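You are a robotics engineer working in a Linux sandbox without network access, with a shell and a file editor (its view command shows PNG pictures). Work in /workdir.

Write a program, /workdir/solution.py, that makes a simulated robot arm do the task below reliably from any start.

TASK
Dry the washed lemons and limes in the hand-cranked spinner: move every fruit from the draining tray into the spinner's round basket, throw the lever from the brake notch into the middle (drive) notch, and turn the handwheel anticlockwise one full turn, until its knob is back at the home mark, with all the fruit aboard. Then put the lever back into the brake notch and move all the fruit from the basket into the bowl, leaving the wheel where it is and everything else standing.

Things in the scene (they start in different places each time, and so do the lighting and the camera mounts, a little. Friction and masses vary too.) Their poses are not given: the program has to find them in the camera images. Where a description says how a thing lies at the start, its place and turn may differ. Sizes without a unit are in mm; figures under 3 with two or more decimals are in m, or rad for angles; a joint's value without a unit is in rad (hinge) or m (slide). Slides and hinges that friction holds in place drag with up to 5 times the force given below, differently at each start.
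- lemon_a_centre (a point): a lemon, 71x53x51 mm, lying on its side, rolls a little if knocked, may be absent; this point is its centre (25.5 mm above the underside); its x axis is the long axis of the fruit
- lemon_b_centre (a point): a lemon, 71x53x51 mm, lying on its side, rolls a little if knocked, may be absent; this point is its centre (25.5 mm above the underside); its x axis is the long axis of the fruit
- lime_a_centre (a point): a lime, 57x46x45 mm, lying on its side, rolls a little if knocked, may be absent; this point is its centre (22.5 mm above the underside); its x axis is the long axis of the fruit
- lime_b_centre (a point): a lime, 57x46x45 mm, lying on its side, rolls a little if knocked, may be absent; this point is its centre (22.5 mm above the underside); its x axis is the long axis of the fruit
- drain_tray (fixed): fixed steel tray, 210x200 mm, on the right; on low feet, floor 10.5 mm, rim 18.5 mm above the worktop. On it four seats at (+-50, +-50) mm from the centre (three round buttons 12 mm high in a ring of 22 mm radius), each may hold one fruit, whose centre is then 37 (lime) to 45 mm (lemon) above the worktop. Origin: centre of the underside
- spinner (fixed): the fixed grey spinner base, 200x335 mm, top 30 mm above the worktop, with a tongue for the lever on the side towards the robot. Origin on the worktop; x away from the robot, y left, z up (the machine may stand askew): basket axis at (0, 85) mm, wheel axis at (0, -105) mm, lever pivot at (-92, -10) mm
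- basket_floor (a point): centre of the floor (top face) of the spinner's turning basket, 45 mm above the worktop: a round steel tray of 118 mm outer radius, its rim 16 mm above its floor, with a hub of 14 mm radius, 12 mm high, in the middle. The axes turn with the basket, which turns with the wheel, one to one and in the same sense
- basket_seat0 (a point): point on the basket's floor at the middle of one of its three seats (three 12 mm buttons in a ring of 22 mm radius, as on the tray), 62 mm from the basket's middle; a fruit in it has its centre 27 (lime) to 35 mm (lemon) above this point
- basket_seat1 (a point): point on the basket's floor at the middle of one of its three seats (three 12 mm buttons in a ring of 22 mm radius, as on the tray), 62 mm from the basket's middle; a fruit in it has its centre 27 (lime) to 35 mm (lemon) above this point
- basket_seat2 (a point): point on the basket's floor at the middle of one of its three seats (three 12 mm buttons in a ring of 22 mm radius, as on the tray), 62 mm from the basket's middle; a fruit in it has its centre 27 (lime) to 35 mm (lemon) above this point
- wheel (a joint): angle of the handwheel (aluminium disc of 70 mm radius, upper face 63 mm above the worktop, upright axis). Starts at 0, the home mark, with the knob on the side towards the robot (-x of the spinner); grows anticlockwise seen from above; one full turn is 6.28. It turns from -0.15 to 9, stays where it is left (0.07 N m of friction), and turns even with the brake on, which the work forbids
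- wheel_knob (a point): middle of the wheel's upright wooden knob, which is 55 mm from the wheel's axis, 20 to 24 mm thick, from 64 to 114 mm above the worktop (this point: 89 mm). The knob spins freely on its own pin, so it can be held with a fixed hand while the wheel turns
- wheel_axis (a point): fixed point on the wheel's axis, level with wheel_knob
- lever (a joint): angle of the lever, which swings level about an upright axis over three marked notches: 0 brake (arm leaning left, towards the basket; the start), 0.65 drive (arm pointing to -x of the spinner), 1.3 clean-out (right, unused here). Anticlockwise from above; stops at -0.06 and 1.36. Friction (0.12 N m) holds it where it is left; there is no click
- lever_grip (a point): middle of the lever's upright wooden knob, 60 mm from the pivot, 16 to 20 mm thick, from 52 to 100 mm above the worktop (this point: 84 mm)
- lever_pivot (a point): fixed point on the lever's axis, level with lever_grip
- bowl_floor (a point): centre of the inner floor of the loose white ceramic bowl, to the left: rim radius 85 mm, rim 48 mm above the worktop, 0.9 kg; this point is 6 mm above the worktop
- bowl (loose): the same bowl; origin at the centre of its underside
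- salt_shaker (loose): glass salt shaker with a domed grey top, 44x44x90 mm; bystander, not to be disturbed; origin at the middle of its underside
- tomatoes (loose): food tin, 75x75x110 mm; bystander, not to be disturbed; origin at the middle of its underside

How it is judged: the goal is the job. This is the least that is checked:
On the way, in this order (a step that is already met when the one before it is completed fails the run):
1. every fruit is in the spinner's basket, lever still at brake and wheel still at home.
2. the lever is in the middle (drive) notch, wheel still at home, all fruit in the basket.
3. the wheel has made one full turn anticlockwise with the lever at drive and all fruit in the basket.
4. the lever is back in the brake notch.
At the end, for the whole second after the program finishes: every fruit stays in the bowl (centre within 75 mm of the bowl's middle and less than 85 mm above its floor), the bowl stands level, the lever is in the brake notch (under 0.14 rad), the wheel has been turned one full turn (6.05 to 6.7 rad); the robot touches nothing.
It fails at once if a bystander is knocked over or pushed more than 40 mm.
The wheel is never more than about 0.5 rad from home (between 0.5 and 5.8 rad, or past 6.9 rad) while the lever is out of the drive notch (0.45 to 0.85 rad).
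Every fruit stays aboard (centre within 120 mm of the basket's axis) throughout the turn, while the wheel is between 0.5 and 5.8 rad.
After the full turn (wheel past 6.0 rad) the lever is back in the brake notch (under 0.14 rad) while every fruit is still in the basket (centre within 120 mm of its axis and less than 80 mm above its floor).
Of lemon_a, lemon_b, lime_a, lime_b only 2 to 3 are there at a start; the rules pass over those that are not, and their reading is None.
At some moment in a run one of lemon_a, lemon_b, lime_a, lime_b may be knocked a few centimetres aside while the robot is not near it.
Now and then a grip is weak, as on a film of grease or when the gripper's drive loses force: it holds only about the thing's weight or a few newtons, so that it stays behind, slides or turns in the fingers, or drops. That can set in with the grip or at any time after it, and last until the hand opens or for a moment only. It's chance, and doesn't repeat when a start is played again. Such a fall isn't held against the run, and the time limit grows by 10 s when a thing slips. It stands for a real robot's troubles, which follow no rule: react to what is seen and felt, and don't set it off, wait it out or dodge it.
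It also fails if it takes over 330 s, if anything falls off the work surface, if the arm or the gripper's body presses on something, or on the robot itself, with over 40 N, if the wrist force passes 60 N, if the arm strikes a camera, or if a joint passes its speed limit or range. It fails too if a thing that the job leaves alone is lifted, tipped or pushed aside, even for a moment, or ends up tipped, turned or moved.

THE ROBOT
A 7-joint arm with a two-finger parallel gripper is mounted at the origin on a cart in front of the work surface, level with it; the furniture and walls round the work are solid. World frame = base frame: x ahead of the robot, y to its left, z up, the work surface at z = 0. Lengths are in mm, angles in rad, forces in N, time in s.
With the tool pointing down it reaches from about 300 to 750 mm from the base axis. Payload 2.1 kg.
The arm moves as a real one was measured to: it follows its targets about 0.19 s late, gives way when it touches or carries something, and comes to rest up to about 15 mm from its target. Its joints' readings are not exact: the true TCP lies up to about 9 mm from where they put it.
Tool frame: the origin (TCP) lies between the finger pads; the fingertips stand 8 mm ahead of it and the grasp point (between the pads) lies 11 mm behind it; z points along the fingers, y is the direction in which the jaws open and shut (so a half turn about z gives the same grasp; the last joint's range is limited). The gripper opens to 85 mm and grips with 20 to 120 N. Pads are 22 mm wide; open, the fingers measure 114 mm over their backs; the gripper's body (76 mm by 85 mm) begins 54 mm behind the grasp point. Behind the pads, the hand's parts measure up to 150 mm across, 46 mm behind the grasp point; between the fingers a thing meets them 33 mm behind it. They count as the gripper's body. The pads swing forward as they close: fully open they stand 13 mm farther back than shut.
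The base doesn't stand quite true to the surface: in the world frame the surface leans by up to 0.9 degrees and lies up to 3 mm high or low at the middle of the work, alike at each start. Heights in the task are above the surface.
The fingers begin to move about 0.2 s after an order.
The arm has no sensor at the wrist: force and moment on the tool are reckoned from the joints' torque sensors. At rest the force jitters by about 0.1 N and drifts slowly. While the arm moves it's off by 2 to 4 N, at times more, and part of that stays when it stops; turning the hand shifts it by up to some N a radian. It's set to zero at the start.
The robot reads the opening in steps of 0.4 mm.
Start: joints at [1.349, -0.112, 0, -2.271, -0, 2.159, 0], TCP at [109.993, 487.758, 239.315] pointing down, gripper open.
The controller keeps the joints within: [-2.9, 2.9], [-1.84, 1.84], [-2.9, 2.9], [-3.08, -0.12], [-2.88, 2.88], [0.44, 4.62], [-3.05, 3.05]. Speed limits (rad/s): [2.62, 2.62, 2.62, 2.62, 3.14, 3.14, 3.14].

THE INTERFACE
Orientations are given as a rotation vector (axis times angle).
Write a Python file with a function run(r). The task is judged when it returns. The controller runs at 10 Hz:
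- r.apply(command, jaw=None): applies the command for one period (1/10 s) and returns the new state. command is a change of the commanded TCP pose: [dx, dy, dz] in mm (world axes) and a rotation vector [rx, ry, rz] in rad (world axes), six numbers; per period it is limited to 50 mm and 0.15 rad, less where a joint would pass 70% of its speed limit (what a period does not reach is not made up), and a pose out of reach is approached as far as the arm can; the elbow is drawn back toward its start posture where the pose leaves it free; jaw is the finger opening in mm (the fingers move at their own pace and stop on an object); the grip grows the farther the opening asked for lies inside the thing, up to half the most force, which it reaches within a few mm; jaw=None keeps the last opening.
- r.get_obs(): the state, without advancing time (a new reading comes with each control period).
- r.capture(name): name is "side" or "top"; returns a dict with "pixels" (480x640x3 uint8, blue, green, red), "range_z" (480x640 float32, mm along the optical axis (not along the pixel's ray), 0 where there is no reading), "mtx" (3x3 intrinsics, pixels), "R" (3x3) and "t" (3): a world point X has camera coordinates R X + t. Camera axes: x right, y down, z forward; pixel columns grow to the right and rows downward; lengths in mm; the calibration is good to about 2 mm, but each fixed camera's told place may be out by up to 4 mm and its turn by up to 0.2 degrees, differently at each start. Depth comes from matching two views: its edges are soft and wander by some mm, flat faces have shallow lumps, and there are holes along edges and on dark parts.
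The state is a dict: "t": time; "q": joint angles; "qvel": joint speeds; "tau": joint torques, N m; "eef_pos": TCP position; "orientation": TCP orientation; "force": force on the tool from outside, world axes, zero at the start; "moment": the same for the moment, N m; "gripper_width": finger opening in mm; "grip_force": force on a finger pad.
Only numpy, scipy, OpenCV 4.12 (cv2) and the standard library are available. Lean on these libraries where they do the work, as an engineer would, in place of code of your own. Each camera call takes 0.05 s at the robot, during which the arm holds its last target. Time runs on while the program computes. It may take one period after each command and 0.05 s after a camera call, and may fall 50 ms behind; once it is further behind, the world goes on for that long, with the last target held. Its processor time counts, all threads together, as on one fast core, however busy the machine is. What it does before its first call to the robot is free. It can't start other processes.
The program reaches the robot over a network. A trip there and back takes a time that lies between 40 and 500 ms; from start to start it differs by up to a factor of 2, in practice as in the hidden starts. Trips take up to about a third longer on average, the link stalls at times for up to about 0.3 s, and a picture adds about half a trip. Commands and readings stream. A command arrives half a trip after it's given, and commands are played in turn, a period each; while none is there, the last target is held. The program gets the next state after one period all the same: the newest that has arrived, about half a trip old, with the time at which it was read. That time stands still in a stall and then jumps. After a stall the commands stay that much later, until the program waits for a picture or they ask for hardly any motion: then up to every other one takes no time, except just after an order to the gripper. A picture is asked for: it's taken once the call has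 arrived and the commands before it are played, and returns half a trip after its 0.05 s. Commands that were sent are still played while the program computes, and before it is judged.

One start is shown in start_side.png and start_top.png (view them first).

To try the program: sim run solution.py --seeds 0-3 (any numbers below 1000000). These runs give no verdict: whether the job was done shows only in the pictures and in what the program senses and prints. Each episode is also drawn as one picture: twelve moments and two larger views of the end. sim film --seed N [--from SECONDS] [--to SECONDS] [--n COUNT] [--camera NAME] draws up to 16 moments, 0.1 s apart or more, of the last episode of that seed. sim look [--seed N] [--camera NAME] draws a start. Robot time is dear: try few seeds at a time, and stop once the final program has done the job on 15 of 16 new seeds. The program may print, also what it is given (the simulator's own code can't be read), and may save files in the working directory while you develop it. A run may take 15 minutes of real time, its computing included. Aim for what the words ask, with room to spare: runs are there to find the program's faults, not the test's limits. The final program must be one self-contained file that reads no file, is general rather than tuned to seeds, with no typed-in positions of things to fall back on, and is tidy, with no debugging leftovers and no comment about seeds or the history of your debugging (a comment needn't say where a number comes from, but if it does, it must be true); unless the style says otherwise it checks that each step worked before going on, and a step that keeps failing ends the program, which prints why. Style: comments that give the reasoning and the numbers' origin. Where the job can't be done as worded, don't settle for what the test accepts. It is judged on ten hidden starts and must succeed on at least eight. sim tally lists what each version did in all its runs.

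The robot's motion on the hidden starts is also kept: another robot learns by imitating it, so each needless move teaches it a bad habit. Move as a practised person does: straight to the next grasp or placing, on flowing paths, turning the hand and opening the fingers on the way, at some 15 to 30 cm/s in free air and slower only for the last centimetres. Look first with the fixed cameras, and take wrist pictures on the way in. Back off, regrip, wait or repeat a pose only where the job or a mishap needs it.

View /workdir/start_side.png

View /workdir/start_top.png

```bash
cd /workdir; ls -la; sim --help; nproc; python3 -V; python3 -c "import scipy,numpy;print(scipy.__version__,numpy.__version__)"; python3 -c "import matplotlib"
```

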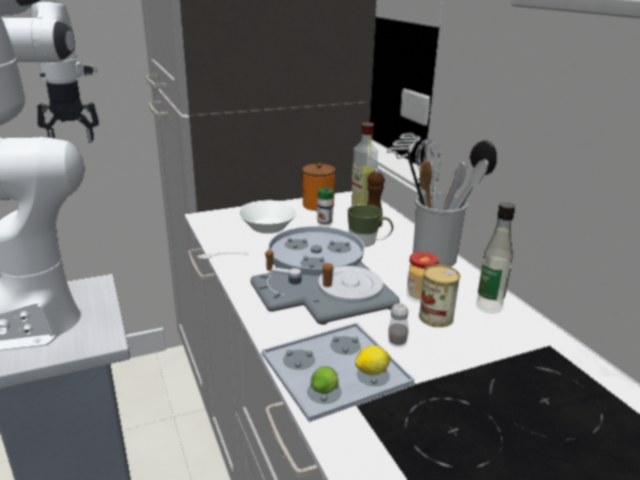

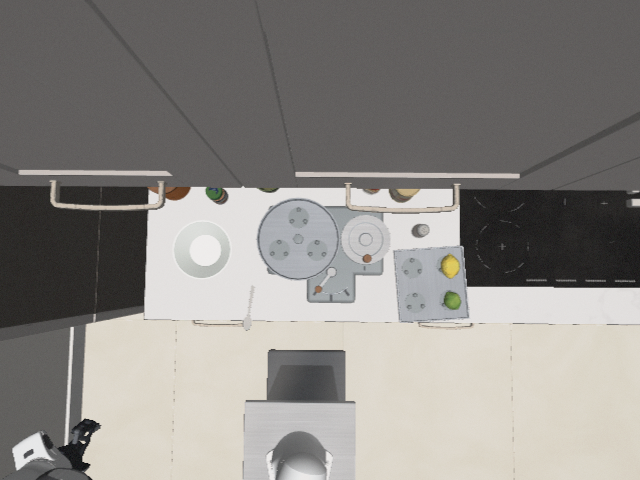

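```text
total 712
drwxr-xr-x  3 agent agent   4096 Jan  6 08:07 .
drwxr-xr-x 23 root  root    4096 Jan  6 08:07 ..
drwxr-xr-x  2 agent agent   4096 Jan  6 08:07 pics
-rw-r--r--  1 agent agent 305979 Jan  1  1970 start_side.png
-rw-r--r--  1 agent agent 406617 Jan  1  1970 start_top.png
usage: sim [-h] {run,look,film,tally} ...

positional arguments:
  {run,look,film,tally}

options:
  -h, --help            show this help message and exit
4
Python 3.13.15
1.16.1 2.3.5
Traceback (most recent call last):
  File "<string>", line 1, in <module>
    import matplotlib
ModuleNotFoundError: No module named 'matplotlib'
```

```bash
cd /workdir; for c in run look film tally; do sim $c --help; done; ls -la pics
mkdir -p data dev
cat > dev/grab.py <<'E'
import numpy as np, time, pickle, os
def run(r):
    o=r.get_obs(); print(o)
    d={'obs':o}
    for k in range(2):
      for n in ('top','side'):
        d[n+str(k)]=r.capture(n); print(r.get_obs()['t'])
    i=0
    while os.path.exists(f'/workdir/data/g{i}.pkl'): i+=1
    pickle.dump(d,open(f'/workdir/data/g{i}.pkl','wb'))
    print(i)
    for n in ('top0','side0'):
        c=d[n]; print(c['mtx'],c['R'],-c['R'].T@c['t'])
E
time sim run dev/grab.py --seeds 0
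```

```text
usage: sim run [-h] [--seeds SEEDS] [--film] program

positional arguments:
  program

options:
  -h, --help     show this help message and exit
  --seeds SEEDS
  --film
usage: sim look [-h] [--seed SEED] [--camera CAMERA]

options:
  -h, --help       show this help message and exit
  --seed SEED
  --camera CAMERA
usage: sim film [-h] [--seed SEED] [--from START] [--to STOP] [--n N]
                [--camera CAMERA]

options:
  -h, --help       show this help message and exit
  --seed SEED
  --from START
  --to STOP
  --n N
  --camera CAMERA
usage: sim tally [-h] [program]

positional arguments:
  program

options:
  -h, --help  show this help message and exit
total 8
drwxr-xr-x 2 agent agent 4096 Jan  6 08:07 .
drwxr-xr-x 3 agent agent 4096 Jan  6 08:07 ..
seed 0: ran (2.18 s)
  peaks (forces smoothed over 0.04 s; joint_speed as a share of its limit): {'wrist_N': 0.05, 'joint_speed': 0.0}
  printed:
    {'t': 0.0, 'q': array([ 1.34898977e+00, -1.09791129e-01,  1.98958393e-05, -2.27164894e+00,
           -5.88292146e-08,  2.15893813e+00,  1.96434855e-05]), 'qvel': array([-0.00138875, -0.00071592, -0.00119532, -0.0008897 ,  0.00051517,
            0.00183934,  0.0003336 ]), 'tau': array([ -0.13891498, -27.19388773,  -0.22620984,  23.05948158,
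             0.65353035,   2.4689906 ,   0.05234986]), 'eef_pos': array([109.85692975, 487.17740924, 238.00381166]), 'orientation': array([ 2.45222732,  1.96079281, -0.00357762]), 'force': array([0., 0., 0.]), 'moment': array([-0.00198619, -0.00128474, -0.00298755]), 'grip_force': 0.0, 'gripper_width': 85.56}
    0.1667
    0.375
    0.5917
    0.8167
    0
    [[473.81472433   0.         313.08796225]
     [  0.         473.81472433 237.41800956]
     [  0.           0.           1.        ]] [[ 4.09310226e-03 -9.99991525e-01 -4.44018840e-04]
     [-9.95615599e-01 -4.03369612e-03 -9.34521699e-02]
     [ 9.34495869e-02  8.24581371e-04 -9.95623671e-01]] [ 506.12786798  -32.77184307 1388.57279205]
    [[565.73130699   0.         318.69103311]
     [  0.         565.73130699 243.75088216]
     [  0.           0.           1.        ]] [[ 0.89292167 -0.44953696 -0.0246457 ]
     [-0.21974108 -0.38738782 -0.89534604]
     [ 0.3929437   0.80488956 -0.44468871]] [   98.18465703 -1113.83901043   665.01920484]
1 run

real	0m6.764s
user	0m0.023s
sys	0m0.003s
```

```bash
cd /workdir; for s in 1 2 3 4 5 6 7 8 9 10 11; do sim run dev/grab.py --seeds $s | tail -n 14 | grep -E '^ +[0-9]|\]\] \[ *[0-9]' | tr '\n' ' '; echo; done; ls data pics
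cat > dev/v.py <<'E'
import pickle,cv2,numpy as np
D=[pickle.load(open(f'data/g{i}.pkl','rb')) for i in range(12)]
t=[cv2.resize(d['top0']['pixels'][150:360,110:530],None,fx=1.5,fy=1.5) for d in D]
cv2.imwrite('data/tops.png',np.vstack([np.hstack(t[i:i+3]) for i in range(0,12,3)]))
t=[d['side0']['pixels'] for d in D]
cv2.imwrite('data/sides.png',np.vstack([np.hstack(t[i:i+3]) for i in range(0,12,3)]))
E
python3 dev/v.py
```

View /workdir/data/tops.png

View /workdir/data/sides.png

```text
    0.8333     1.125     1      [ 0.06872768 -0.00553736 -0.99762009]] [ 508.36508162  -44.21058058 1385.64054995]      [ 0.37906358  0.79452619 -0.47438269]] [  115.81007428 -1108.69321856   687.91772098] 
    0.5667     0.7917     2      [ 0.08936069  0.00469233 -0.99598828]] [ 492.99871668  -50.84113251 1412.32609455]      [ 0.38187681  0.81221881 -0.44098833]] [  120.31305267 -1114.96559003   682.61687826] 
    0.6083     0.825     3      [ 0.07643039  0.00601758 -0.99705676]] [ 508.46149399  -51.38076509 1407.59689846]      [ 0.39081117  0.80055156 -0.45429487]] [   97.90385376 -1118.30690955   679.05289047] 
    0.5667     0.7583     4      [ 0.09662657 -0.00543564 -0.99530586]] [ 509.82805227  -44.71622365 1383.0336708 ]      [ 0.39920905  0.79567529 -0.45555786]] [  105.87248549 -1106.72578626   689.03102272] 
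    0.7167     0.9167     5      [ 1.02456957e-01 -1.54316637e-03 -9.94736242e-01]] [ 482.72109036  -44.86051973 1413.96230691]      [ 0.36308235  0.81759813 -0.4468831 ]] [  128.80091858 -1117.82545878   671.60553746] 
    0.6083     0.825     6      [ 0.08667265  0.00792372 -0.99620533]] [ 491.47640033  -63.27789774 1409.66534947]      [ 3.82648108e-01  8.05369321e-01 -4.52725836e-01]] [  101.74281986 -1121.59969206   688.80869277] 
    0.6083     0.8333     7      [ 0.07199404 -0.0268056  -0.99704479]] [ 509.56947079  -32.91402812 1380.7418988 ]      [ 0.38652896  0.815303   -0.43113383]] [  100.02761514 -1134.22002079   657.29408929] 
    0.5917     0.8     8      [ 0.10477947 -0.0135789  -0.99440277]] [ 482.96308559  -37.1546689  1403.13316272]      [ 0.38691121  0.79679802 -0.46412566]] [  126.47777093 -1103.73035079   679.69953834] 
    0.725     1.0417     9      [ 0.10422739  0.01554991 -0.99443192]] [ 478.26968325  -50.89418971 1410.92676412]      [ 0.37957189  0.81198778 -0.44339714]] [  116.32509357 -1133.78249585   673.44392955] 
    0.7917     1.125     10      [ 0.08656097 -0.01304099 -0.9961612 ]] [ 496.52529693  -47.76706536 1415.64135189]      [ 0.38100034  0.81164373 -0.44280152]] [  112.95039543 -1095.30621473   663.52176575] 
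    0.55     0.7417     11      [ 0.1116217   0.00329535 -0.99374531]] [ 485.93222004  -46.59725119 1382.84369561]      [ 0.38483754  0.81676617 -0.42987567]] [  102.75158003 -1116.34549032   667.86074318] 
data:
g0.pkl
g1.pkl
g10.pkl
g11.pkl
g2.pkl
g3.pkl
g4.pkl
g5.pkl
g6.pkl
g7.pkl
g8.pkl
g9.pkl

pics:
```

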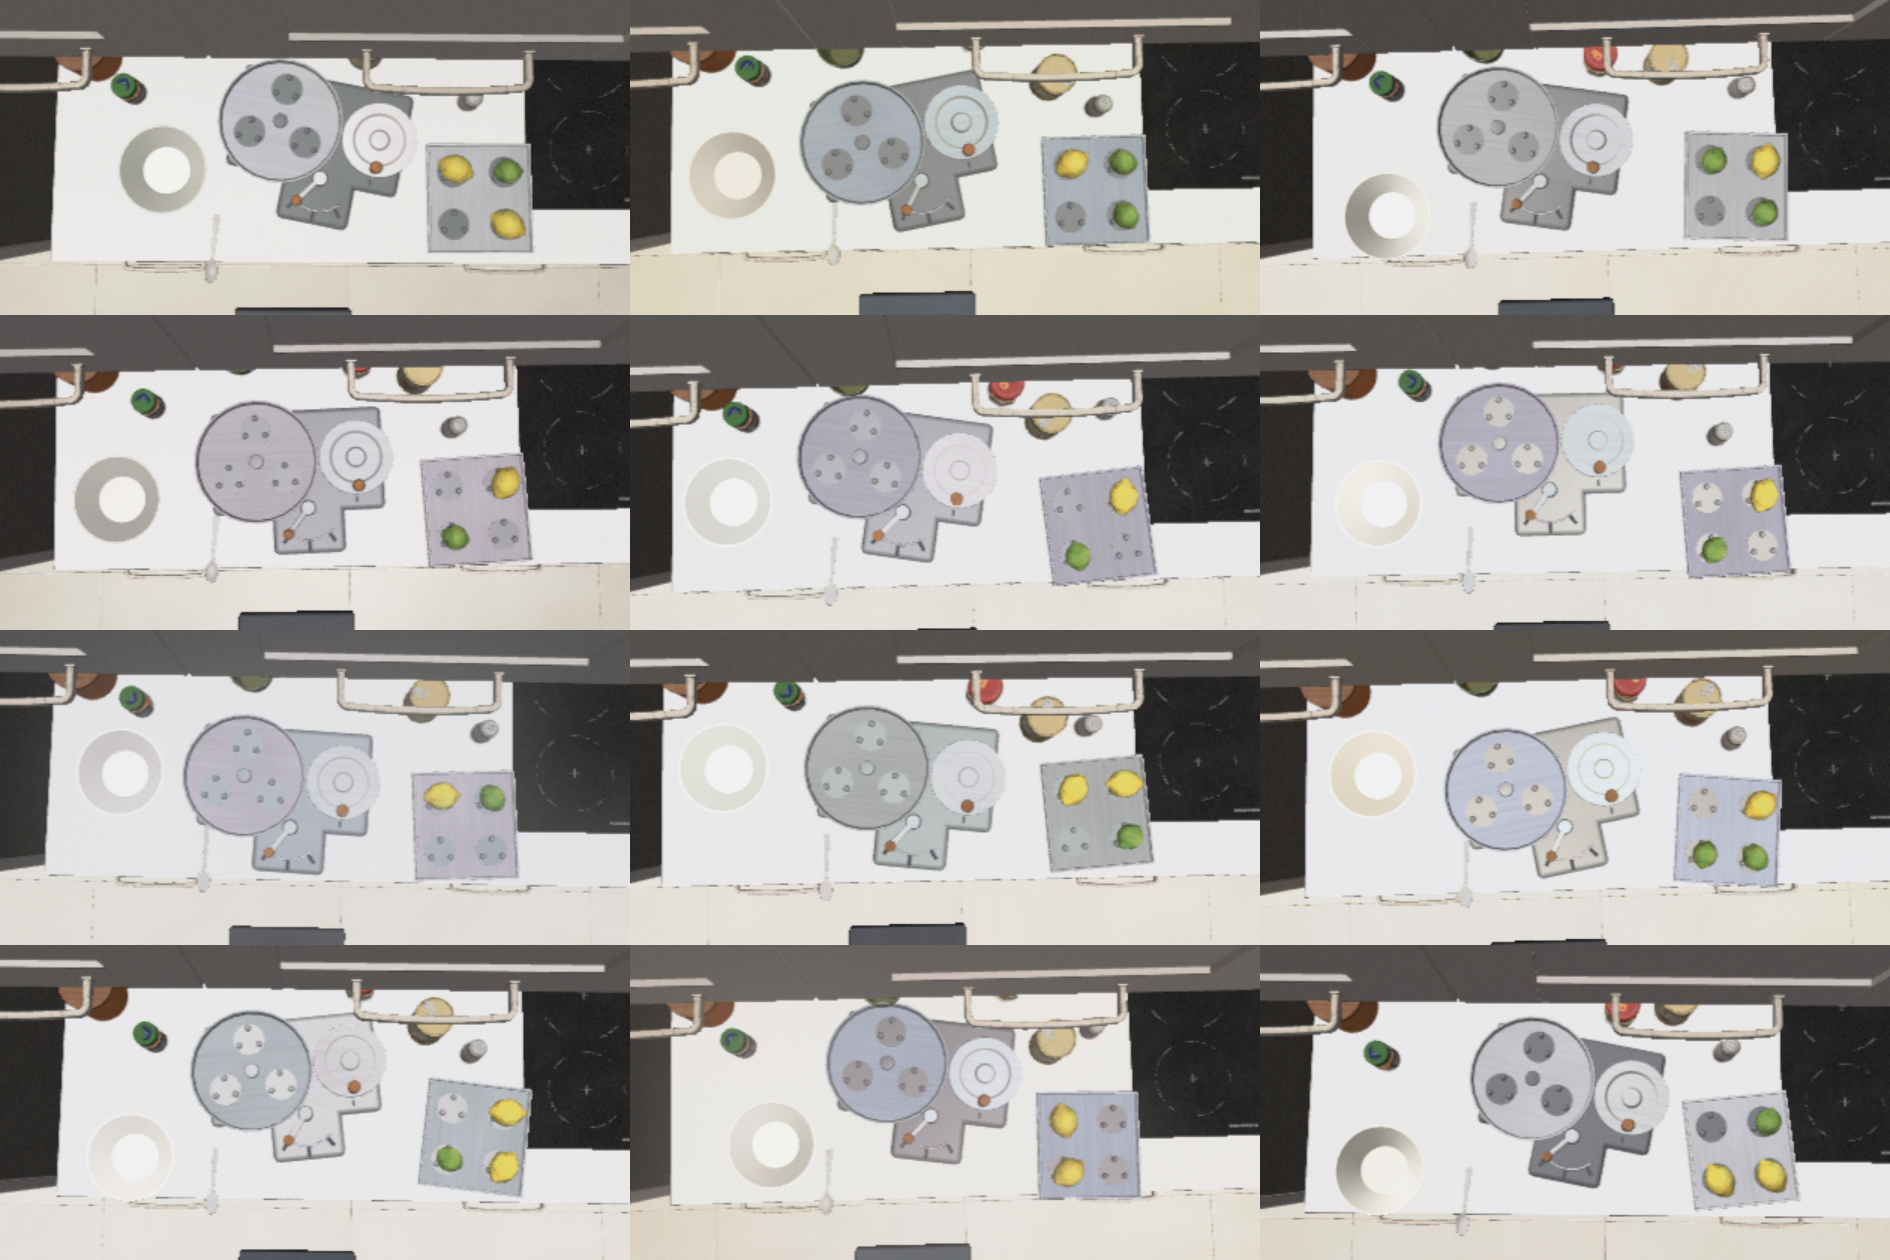

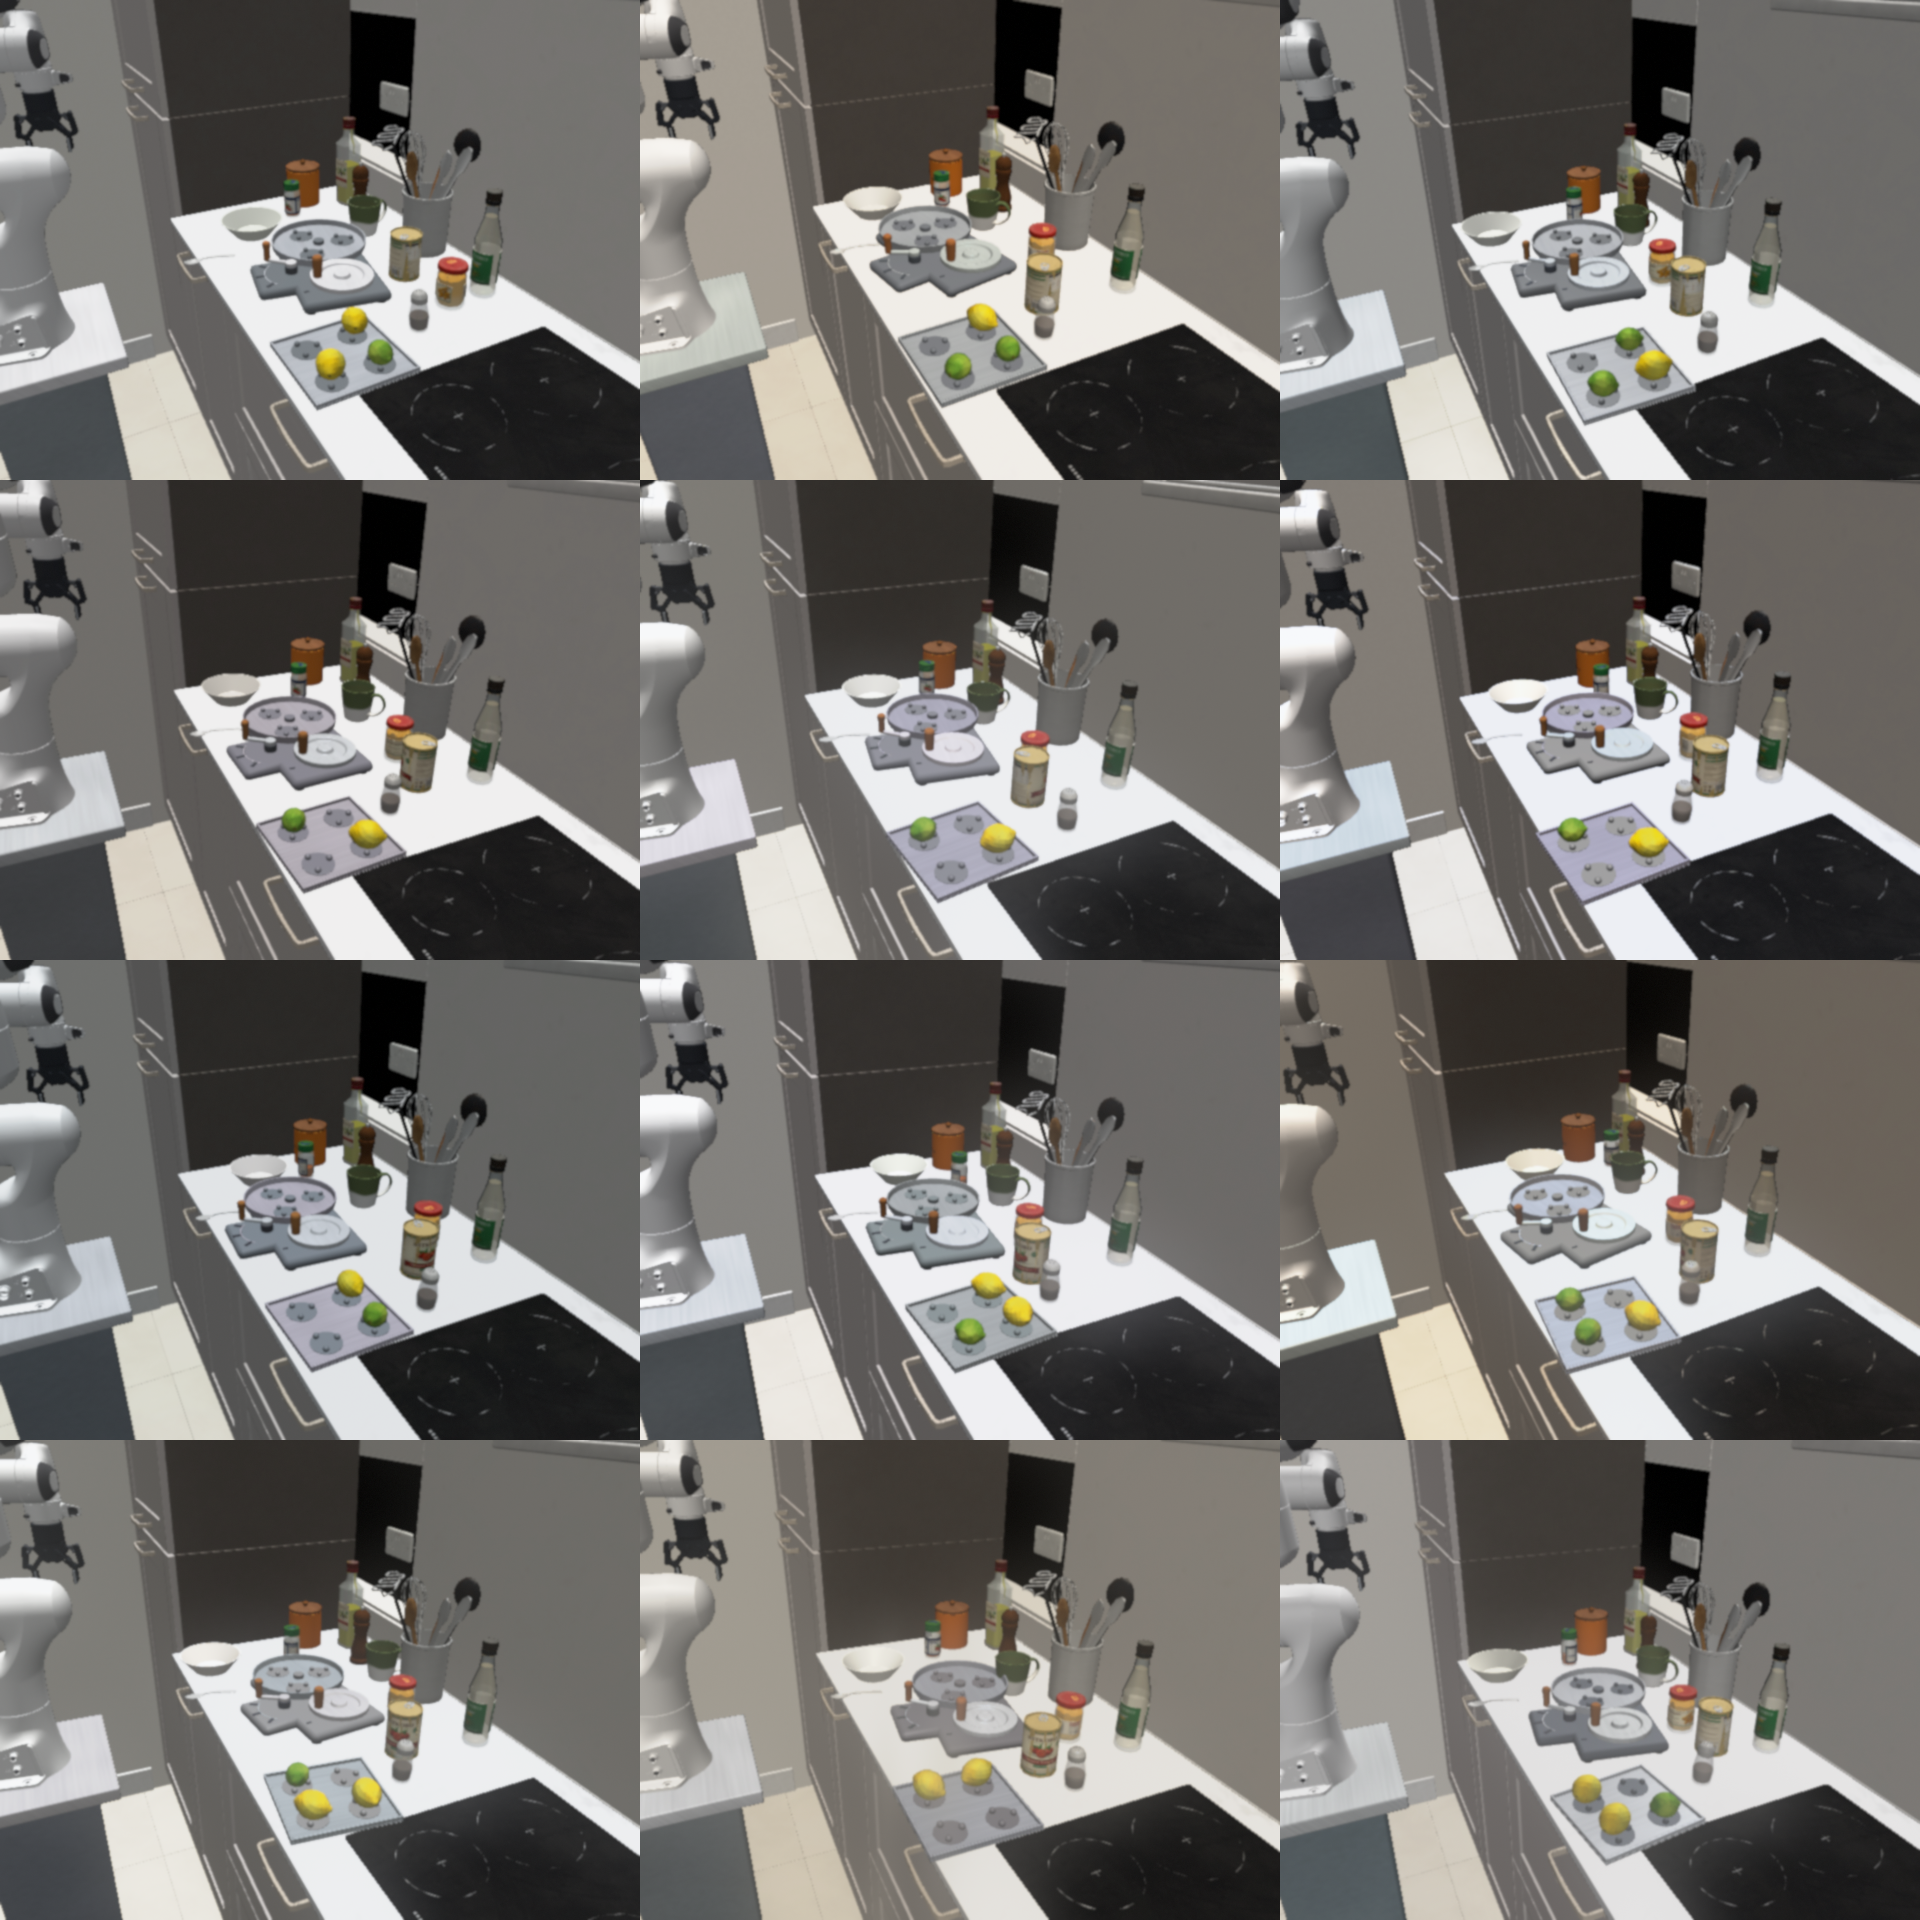

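```bash
cd /workdir; cat > dev/c.py <<'E'
import pickle,cv2,numpy as np
def load(i): return pickle.load(open(f'/workdir/data/g{i}.pkl','rb'))
def cloud(c):
    v,u=np.mgrid[:480,:640]; z=c['range_z']; K=c['mtx']
    P=np.dstack([(u-K[0,2])/K[0,0]*z,(v-K[1,2])/K[1,1]*z,z])
    X=(P-c['t'])@c['R']; X[z==0]=np.nan
    return X
E
cat > dev/v2.py <<'E'
from c import *
rows=[]
for i in (0,5):
  d=load(i)
  for n,sl in (('top0',np.s_[170:340,130:480]),('side0',np.s_[170:425,150:500])):
    c=d[n];X=cloud(c)
    h=cv2.applyColorMap(np.clip((np.nan_to_num(X[...,2])+20)*255/140,0,255).astype('u1'),cv2.COLORMAP_TURBO);h[np.isnan(X[...,2])]=0
    rows.append(cv2.resize(np.hstack([c['pixels'][sl],h[sl]]),None,fx=2.7,fy=2.7,interpolation=cv2.INTER_CUBIC))
cv2.imwrite('data/a.png',np.vstack(rows[:3]))
d=load(0)
X=cloud(d['top0'])
for p in [(100,320),(160,320),(175,320),(180,320),(172,400),(208,400),(50,320),(10,320),(300,200),(300,160),(200,280),(318,280),(200,160)]: print(p,X[p].round())
X=cloud(d['side0'])
for p in [(100,250),(150,200),(20,300),(50,160),(100,500),(145,465),(125,349),(135,410)]: print(p,X[p].round())
# orthographic height map from both
H=np.full((900,1600),-50.)
for n in ('top0','side0'):
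    X=cloud(d[n]).reshape(-1,3);X=X[np.isfinite(X[:,0])&(X[:,2]<600)]
    r=(1000-X[:,0]).astype(int);cc=(800-X[:,1]).astype(int);m=(r>=0)&(r<900)&(cc>=0)&(cc<1600)
    np.maximum.at(H,(r[m],cc[m]),X[m,2])
H=cv2.dilate(H,np.ones((4,4)))
im=cv2.applyColorMap(np.clip((H+50)*255/500,0,255).astype('u1'),cv2.COLORMAP_TURBO)
for k in range(0,1600,100): cv2.putText(im,str(800-k),(k,890),0,.5,(255,255,255)); im[:,k]//=2
for k in range(0,900,100): cv2.putText(im,str(1000-k),(0,k+12),0,.5,(255,255,255)); im[k]//=2
cv2.imwrite('data/b.png',im)
E
python3 dev/v2.py
```

View /workdir/data/a.png

View /workdir/data/b.png

```text
(100, 320) [660. -38. 998.]
(160, 320) [661. -41. 796.]
(175, 320) [655. -42. 736.]
(180, 320) [652. -42. 716.]
(172, 400) [ 657. -152.  747.]
(208, 400) [nan nan nan]
(50, 320) [ 662.  -37. 1083.]
(10, 320) [ 655.  -36. 1141.]
(300, 200) [453. 294.  10.]
(300, 160) [452. 413.   0.]
(200, 280) [739.  64.  47.]
(318, 280) [402.  63.  -1.]
(200, 160) [nan nan nan]
(100, 250) [661. 470. 311.]
(150, 200) [495. 467. 187.]
(20, 300) [827. 461. 520.]
(50, 160) [421. 464. 471.]
(100, 500) [ 994. -189.  391.]
(145, 465) [ 962. -128.  281.]
(125, 349) [897. 300. 242.]
(135, 410) [942.  62. 262.]
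```

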